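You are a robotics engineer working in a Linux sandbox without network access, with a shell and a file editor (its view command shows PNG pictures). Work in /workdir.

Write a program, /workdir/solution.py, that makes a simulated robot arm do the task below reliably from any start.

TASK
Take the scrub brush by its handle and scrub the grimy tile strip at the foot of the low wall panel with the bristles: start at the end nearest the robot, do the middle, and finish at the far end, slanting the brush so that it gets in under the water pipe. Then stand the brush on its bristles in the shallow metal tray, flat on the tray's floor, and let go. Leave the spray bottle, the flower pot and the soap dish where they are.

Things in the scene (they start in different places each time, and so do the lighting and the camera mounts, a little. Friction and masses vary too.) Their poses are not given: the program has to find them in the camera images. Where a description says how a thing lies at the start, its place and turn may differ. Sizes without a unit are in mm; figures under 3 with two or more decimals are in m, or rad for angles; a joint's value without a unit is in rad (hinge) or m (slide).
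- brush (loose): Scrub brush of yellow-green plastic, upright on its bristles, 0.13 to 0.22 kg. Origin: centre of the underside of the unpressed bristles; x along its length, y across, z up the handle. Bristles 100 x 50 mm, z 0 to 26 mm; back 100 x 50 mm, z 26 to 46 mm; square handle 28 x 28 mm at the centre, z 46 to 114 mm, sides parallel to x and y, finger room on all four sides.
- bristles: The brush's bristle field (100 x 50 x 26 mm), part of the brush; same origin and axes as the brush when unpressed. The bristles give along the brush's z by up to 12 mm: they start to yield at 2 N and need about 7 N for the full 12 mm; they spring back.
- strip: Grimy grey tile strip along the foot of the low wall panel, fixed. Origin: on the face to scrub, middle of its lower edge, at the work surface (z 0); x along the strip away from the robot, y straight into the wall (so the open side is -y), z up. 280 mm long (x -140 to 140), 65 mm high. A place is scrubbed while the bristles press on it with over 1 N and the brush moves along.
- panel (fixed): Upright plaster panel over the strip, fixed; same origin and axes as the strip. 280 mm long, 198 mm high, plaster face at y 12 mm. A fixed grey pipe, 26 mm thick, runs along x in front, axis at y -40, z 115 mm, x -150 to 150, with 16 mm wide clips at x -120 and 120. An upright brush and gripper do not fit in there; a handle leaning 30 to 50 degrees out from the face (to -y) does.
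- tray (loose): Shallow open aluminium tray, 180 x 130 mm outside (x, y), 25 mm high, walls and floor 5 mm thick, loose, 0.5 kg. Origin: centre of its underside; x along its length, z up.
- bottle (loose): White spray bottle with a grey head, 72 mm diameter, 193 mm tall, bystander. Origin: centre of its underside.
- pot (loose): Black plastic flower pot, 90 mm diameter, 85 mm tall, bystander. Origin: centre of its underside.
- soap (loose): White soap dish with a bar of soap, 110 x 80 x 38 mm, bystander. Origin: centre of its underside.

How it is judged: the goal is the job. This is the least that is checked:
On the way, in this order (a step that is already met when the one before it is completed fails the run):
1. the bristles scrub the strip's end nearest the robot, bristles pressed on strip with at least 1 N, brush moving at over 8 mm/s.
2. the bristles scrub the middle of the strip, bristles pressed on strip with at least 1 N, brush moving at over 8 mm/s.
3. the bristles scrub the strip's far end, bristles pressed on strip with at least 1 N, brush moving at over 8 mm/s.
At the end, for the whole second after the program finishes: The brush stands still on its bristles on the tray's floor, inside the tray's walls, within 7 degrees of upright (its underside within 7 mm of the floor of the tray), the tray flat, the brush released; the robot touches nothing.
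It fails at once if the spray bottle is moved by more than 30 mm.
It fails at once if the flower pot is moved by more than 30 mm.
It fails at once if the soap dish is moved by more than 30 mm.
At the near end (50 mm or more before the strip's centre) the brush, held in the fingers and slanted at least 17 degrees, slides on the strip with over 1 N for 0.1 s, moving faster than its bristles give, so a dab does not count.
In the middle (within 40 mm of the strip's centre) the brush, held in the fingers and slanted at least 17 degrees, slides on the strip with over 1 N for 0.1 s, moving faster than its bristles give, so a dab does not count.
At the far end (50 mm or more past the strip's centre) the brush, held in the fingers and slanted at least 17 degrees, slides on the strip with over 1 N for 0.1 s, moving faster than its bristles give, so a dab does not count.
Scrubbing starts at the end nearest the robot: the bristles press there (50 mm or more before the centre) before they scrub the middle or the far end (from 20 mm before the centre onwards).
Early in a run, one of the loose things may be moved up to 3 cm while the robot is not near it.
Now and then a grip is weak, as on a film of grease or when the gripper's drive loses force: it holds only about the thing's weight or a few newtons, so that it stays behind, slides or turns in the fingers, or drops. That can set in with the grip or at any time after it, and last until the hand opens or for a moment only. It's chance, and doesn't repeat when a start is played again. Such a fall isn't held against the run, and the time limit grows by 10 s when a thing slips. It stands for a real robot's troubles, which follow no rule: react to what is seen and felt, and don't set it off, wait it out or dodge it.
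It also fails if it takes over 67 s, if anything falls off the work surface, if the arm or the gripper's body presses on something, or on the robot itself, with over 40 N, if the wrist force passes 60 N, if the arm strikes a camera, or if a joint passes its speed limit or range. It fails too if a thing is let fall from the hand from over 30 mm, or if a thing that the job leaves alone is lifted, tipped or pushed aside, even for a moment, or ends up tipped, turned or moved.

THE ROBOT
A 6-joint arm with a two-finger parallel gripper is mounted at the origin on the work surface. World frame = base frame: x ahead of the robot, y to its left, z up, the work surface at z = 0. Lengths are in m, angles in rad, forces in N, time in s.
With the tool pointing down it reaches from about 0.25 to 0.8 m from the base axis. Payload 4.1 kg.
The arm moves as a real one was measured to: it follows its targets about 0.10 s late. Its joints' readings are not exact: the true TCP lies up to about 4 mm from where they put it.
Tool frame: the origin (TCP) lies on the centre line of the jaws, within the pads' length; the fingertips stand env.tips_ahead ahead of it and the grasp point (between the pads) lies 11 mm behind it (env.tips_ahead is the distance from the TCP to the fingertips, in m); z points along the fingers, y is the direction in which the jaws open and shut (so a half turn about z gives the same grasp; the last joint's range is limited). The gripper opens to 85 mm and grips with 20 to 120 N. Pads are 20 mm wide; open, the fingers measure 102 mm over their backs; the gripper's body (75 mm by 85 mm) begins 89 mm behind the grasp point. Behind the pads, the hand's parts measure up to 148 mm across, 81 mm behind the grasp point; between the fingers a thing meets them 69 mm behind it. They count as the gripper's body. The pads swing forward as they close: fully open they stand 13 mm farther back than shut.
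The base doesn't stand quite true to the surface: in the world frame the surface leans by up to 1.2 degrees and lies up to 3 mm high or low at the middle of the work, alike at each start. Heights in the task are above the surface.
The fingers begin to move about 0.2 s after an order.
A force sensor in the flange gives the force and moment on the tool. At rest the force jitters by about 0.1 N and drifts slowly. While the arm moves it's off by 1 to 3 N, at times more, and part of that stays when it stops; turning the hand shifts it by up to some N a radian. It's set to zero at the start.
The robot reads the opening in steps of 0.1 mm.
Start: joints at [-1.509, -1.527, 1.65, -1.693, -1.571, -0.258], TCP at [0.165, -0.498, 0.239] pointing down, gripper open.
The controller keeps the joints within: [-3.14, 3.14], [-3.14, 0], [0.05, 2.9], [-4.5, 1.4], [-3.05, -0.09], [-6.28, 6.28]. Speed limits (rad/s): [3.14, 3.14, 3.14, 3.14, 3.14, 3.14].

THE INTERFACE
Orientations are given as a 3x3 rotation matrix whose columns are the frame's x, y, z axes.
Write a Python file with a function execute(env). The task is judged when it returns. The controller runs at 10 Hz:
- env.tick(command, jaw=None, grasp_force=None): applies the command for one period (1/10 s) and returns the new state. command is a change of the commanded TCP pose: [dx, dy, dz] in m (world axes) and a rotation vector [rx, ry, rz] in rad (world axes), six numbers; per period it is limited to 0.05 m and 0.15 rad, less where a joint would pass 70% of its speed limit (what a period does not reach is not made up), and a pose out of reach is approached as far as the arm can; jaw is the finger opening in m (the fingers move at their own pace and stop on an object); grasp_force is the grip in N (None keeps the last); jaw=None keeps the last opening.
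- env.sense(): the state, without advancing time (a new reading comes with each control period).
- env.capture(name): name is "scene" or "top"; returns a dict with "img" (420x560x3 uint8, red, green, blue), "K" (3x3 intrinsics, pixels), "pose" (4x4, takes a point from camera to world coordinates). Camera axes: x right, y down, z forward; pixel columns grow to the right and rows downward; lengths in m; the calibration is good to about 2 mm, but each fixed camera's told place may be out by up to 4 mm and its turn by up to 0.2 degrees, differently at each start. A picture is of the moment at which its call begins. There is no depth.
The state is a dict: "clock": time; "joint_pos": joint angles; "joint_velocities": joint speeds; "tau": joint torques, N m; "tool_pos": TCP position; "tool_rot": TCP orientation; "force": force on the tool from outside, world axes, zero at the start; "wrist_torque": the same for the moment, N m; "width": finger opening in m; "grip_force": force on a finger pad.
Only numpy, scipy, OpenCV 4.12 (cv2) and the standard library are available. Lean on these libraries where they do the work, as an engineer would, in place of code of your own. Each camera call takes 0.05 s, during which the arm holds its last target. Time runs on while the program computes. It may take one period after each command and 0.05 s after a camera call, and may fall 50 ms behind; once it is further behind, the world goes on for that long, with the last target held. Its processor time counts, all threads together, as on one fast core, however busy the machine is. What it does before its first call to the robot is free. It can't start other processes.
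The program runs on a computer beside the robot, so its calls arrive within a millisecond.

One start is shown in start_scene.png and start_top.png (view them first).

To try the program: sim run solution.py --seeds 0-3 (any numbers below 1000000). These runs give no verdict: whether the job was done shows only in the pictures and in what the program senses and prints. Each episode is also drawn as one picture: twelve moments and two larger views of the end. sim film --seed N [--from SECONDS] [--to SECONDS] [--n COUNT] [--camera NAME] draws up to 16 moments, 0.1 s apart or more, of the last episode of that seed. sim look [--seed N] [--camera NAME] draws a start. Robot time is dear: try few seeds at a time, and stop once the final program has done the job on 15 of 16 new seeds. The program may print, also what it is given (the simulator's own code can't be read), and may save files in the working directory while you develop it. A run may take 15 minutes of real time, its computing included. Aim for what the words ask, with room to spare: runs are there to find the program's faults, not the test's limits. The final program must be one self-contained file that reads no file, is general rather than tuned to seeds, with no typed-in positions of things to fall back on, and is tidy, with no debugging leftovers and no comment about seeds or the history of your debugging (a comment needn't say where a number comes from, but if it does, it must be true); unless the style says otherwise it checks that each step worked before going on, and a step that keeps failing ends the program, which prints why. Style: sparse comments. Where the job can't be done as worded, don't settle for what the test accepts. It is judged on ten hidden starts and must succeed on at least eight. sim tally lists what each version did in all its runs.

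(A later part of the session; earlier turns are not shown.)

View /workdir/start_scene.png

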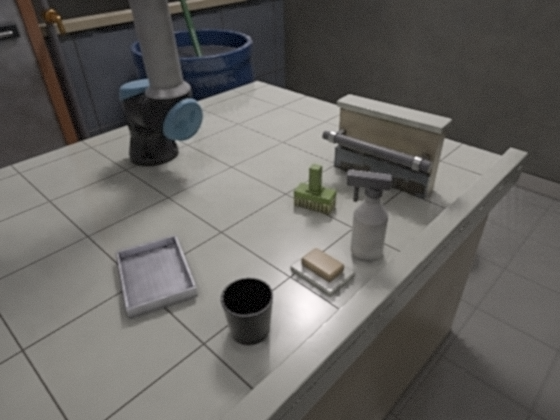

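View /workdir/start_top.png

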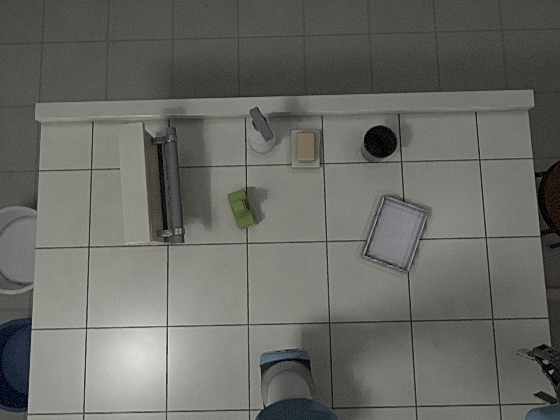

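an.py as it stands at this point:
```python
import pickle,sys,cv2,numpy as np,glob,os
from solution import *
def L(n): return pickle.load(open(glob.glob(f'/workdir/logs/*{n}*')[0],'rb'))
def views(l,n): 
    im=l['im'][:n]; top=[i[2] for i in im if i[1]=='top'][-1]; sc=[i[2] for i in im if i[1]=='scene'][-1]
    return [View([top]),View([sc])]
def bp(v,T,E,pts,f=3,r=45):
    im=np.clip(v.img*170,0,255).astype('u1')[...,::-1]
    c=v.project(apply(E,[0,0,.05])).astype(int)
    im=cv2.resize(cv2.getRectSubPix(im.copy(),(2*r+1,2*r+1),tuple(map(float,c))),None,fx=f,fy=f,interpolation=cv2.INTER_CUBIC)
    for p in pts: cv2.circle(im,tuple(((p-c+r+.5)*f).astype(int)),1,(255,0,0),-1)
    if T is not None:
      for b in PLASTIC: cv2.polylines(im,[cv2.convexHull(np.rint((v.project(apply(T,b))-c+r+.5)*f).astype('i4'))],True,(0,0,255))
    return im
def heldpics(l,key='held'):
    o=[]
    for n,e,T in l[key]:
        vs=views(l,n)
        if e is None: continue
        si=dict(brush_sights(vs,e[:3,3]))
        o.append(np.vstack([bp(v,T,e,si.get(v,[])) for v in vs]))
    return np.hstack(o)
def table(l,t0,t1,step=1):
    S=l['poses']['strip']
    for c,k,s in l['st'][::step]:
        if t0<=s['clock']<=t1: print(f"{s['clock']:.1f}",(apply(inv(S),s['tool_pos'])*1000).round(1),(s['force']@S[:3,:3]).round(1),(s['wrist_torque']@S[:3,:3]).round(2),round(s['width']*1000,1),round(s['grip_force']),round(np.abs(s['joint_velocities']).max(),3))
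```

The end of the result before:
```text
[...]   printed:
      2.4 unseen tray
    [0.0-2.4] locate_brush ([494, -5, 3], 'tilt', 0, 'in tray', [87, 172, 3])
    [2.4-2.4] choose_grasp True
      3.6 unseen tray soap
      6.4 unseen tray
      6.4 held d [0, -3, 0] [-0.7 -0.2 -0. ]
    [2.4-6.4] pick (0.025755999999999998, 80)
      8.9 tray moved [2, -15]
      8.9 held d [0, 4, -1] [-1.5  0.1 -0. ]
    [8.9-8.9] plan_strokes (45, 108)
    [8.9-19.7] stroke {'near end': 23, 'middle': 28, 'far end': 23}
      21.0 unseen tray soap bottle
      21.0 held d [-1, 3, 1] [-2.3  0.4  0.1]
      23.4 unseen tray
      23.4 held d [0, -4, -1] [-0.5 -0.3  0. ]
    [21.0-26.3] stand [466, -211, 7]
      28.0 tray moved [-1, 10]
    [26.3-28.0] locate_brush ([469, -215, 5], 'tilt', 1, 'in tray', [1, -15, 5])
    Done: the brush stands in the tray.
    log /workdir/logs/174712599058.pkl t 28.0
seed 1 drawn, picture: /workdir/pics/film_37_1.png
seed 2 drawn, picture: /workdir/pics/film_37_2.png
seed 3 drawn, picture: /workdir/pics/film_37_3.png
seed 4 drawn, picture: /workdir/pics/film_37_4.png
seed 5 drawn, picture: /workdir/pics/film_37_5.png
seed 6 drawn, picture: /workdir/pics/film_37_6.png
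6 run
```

```bash
cd /workdir; cat > t4.py <<'E'
from an import *
def full(l,ns,k,T=None):
    return np.hstack([np.clip(views(l,n)[k].img[...,::-1]*170,0,255).astype('u1')[100:400,140:500] for n in ns])
rows=[]
for n in (150340566281,143401484003,136560159480):
    l=L(n); print([round(i[0],1) for i in l['im'][1::2]]); N=len(l['im'])
    rows.append(full(l,(4,6,8,12,N),0))
    for k in (4,6,8): 
        vs=views(l,k); print([ (round(p[:,0].mean(),1),round(p[:,1].mean(),1)) for v,p in brush_sights(vs)])
l=L(144635243971); N=len(l['im']); rows.append(np.hstack([full(l,(N-4,N-2,N),0),full(l,(N-4,N),1)]))
cv2.imwrite('m1.png',np.vstack(rows))
E
python3 t4.py
```

View /workdir/m1.png

```text
[0, 0, 2.3, 3.6, 6.5, 9.1, 9.1, 10.8, 15.0, 16.3, 19.0, 20.6, 33.5, 36.0, 41.0]
[(np.float64(285.5), np.float64(237.0)), (np.float64(271.0), np.float64(206.3))]
[(np.float64(285.4), np.float64(236.9)), (np.float64(271.1), np.float64(206.1))]
[(np.float64(271.0), np.float64(206.2))]
[0, 0, 2.5, 3.9, 6.8, 9.3, 21.8, 25.9, 31.2]
[(np.float64(266.3), np.float64(227.2)), (np.float64(275.3), np.float64(189.6))]
[(np.float64(266.2), np.float64(227.4)), (np.float64(275.3), np.float64(189.4))]
[(np.float64(275.8), np.float64(224.7)), (np.float64(275.4), np.float64(189.6))]
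[0, 0, 2.7, 4.0, 6.9, 9.4, 21.5, 24.4, 29.5]
[(np.float64(244.9), np.float64(249.6)), (np.float64(281.0), np.float64(171.7))]
[(np.float64(244.9), np.float64(249.7)), (np.float64(281.0), np.float64(172.0))]
[(np.float64(248.1), np.float64(250.1)), (np.float64(281.0), np.float64(171.9))]
```

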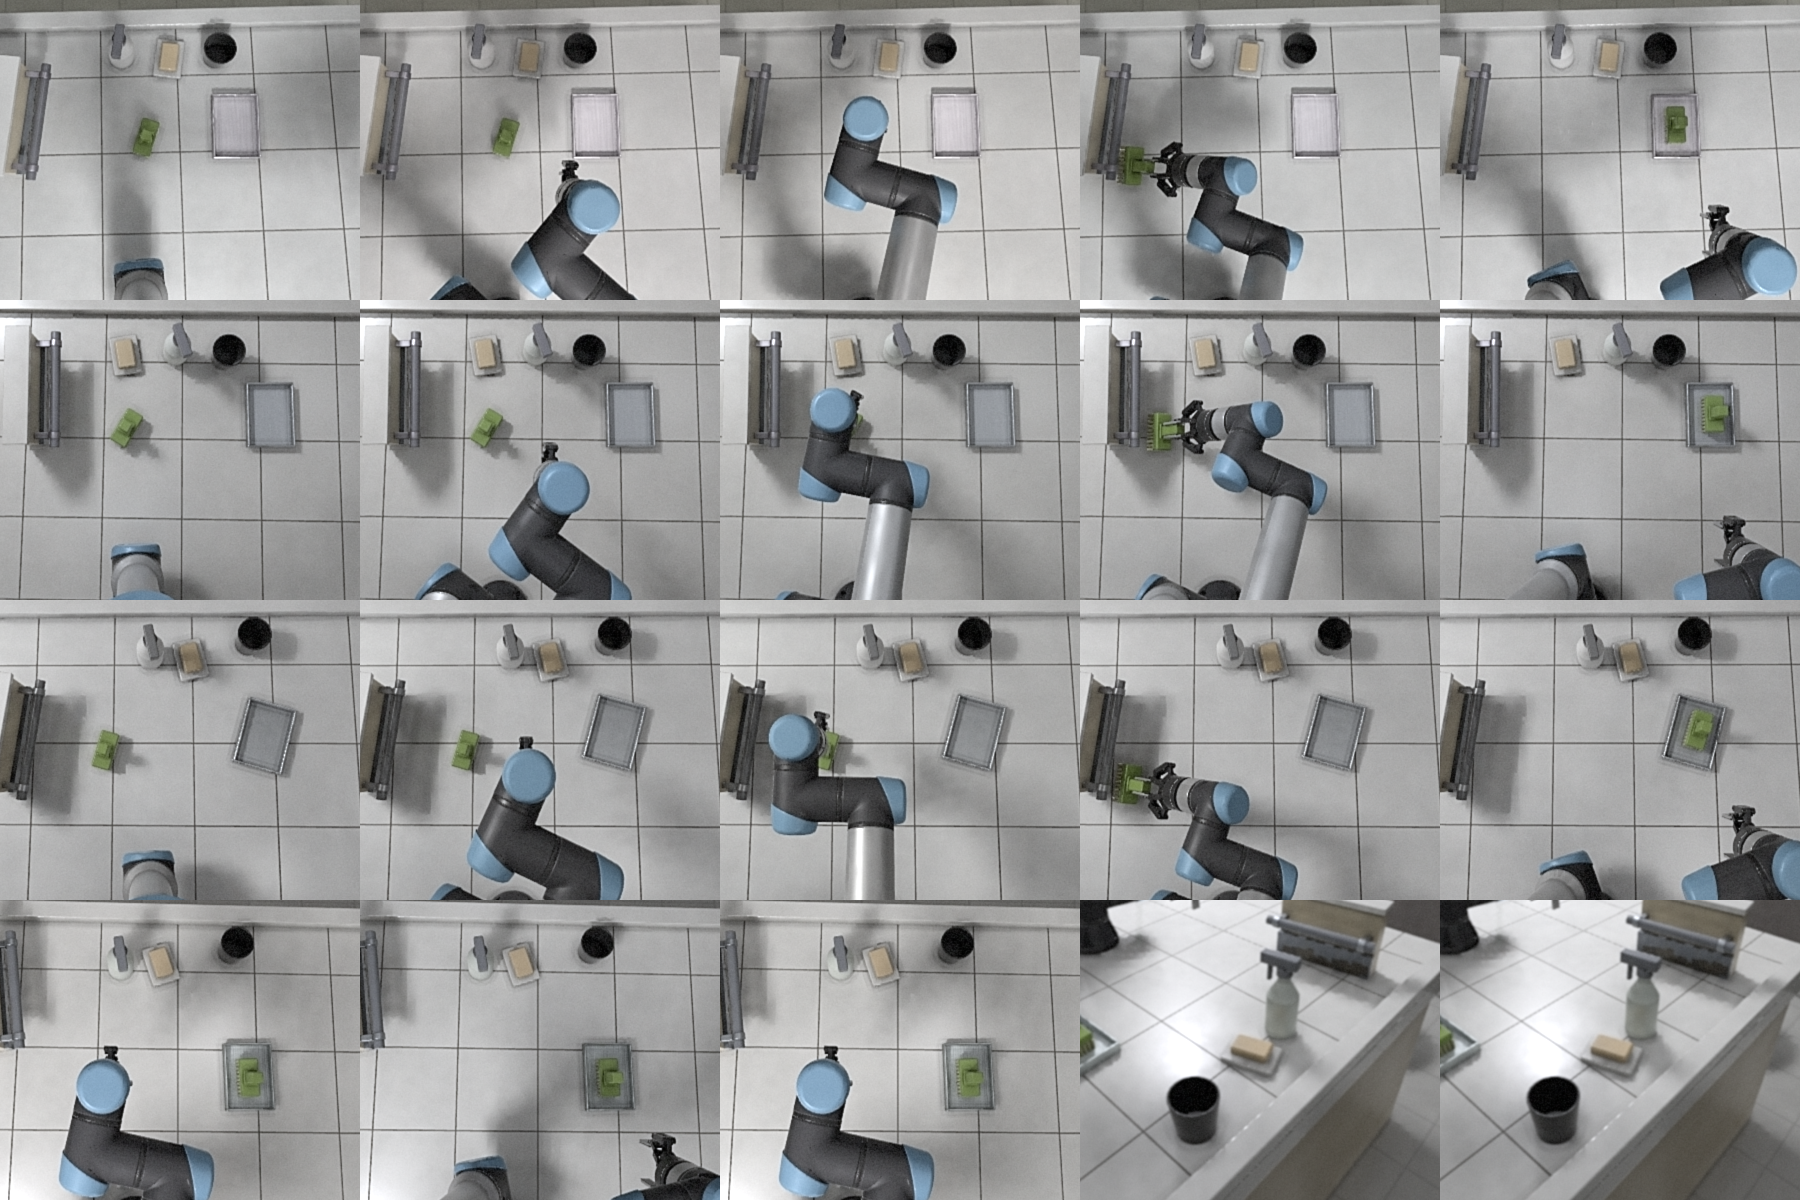

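```bash
cd /workdir; cat > t4.py <<'E'
from an import *
a=heldpics(L(150340566281))[:,:273*6]; b=heldpics(L(143401484003))
l=L(144635243971); T=l['free'][-1][1]
l['x']=[(n,T,t) for n,_,t in l['free'][2:]]
c=heldpics(l,'x')
for n,_,t in l['free']:
    vs=views(l,n); si=brush_sights(vs); print([(len(p),np.ptp(p,axis=0).round()) for v,p in si])
W=max(a.shape[1],b.shape[1]+c.shape[1]); r2=np.hstack([b,c])
cv2.imwrite('m1.png',np.vstack([np.pad(x,((0,0),(0,W-x.shape[1]),(0,0))) for x in(a,r2)]))
table(L(150340566281),4.5,9.2,2)
E
python3 t4.py
```

View /workdir/m1.png

```text
[(63, array([25., 40.])), (72, array([36., 47.]))]
[(63, array([25., 40.])), (72, array([37., 48.]))]
[(72, array([29., 41.])), (84, array([48., 51.]))]
[(71, array([28., 42.])), (88, array([47., 52.]))]
[(72, array([29., 41.])), (84, array([47., 51.]))]
[(71, array([28., 42.])), (85, array([47., 52.]))]
4.6 [  -8.6 -316.1   74. ] [ 0.3  2.3 -0. ] [ 0.08  0.02 -0.  ] 85.4 0 0.17
4.8 [  -8.5 -316.1   67.5] [-0.1  2.2  0.4] [0.06 0.04 0.01] 85.4 0 0.026
5.0 [  -8.5 -316.1   67.2] [-0.5  2.2  0.4] [ 0.07  0.02 -0.02] 85.4 0 0.002
5.2 [  -8.5 -316.1   67.2] [-0.2  2.  -0. ] [ 0.05  0.03 -0.01] 72.1 0 0.002
5.4 [  -8.5 -316.1   67.2] [-1.3  2.9  0.7] [ 0.1   0.22 -0.01] 42.1 0 0.004
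5.6 [  -8.4 -316.1   67.3] [-0.2  2.3  1.3] [ 0.1   0.09 -0.02] 25.6 78 0.003
5.8 [  -8.5 -316.1   67.7] [-0.1  1.9  0.9] [ 0.09  0.07 -0.03] 25.6 79 0.029
6.0 [  -8.7 -316.1   74. ] [ 0.   1.9 -2.7] [ 0.06  0.02 -0.02] 25.6 79 0.154
6.2 [  -8.8 -316.1   85.9] [-0.4  2.1 -1.7] [0.04 0.03 0.  ] 25.6 79 0.142
6.4 [  -8.8 -316.1   91.8] [-0.7  1.5 -2. ] [ 0.03  0.04 -0.02] 25.6 79 0.02
6.8 [  -8.9 -316.    92.1] [-0.7  2.3 -2.1] [ 0.05  0.03 -0.02] 25.6 79 0.087
7.0 [  -9.  -315.8   92. ] [ 0.9  2.6 -1.9] [-0.07  0.02  0.01] 25.6 78 0.519
7.2 [  -9.3 -315.9   91.7] [ 0.1  1.8 -1.8] [-0.4   0.05 -0.01] 25.6 79 0.826
7.4 [  -9.5 -315.9   91.5] [-0.8  0.8 -2.2] [-0.86  0.05  0.01] 25.6 79 0.995
7.6 [  -9.3 -316.    91.6] [-0.9  0.6 -2.6] [-1.32  0.03 -0.  ] 25.6 79 0.918
7.8 [  -9.  -316.3   91.8] [ 0.1  0.2 -2.7] [-1.59 -0.01 -0.03] 25.6 79 0.54
8.0 [  -9.4 -315.2   91.9] [-0.1  0.8 -3.1] [-1.74 -0.07 -0.05] 25.6 79 0.061
8.2 [ -19.6 -294.1   90.8] [ 0.6 -2.4 -3.1] [-1.74 -0.08 -0.06] 25.6 79 0.433
8.4 [ -43.9 -244.3   87.9] [-2.  -0.4 -3.3] [-1.68 -0.06 -0.03] 25.6 79 0.616
8.6 [ -73.9 -184.    84.3] [-1.5 -1.1 -3.8] [-1.64 -0.01  0.  ] 25.6 79 0.625
8.8 [ -98.2 -136.    81.5] [-0.1  2.2 -2. ] [-1.55  0.05  0.05] 25.6 79 0.457
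9.0 [-107.7 -117.5   80.4] [-0.2  1.  -3.3] [-1.59  0.02  0.01] 25.6 79 0.064
```

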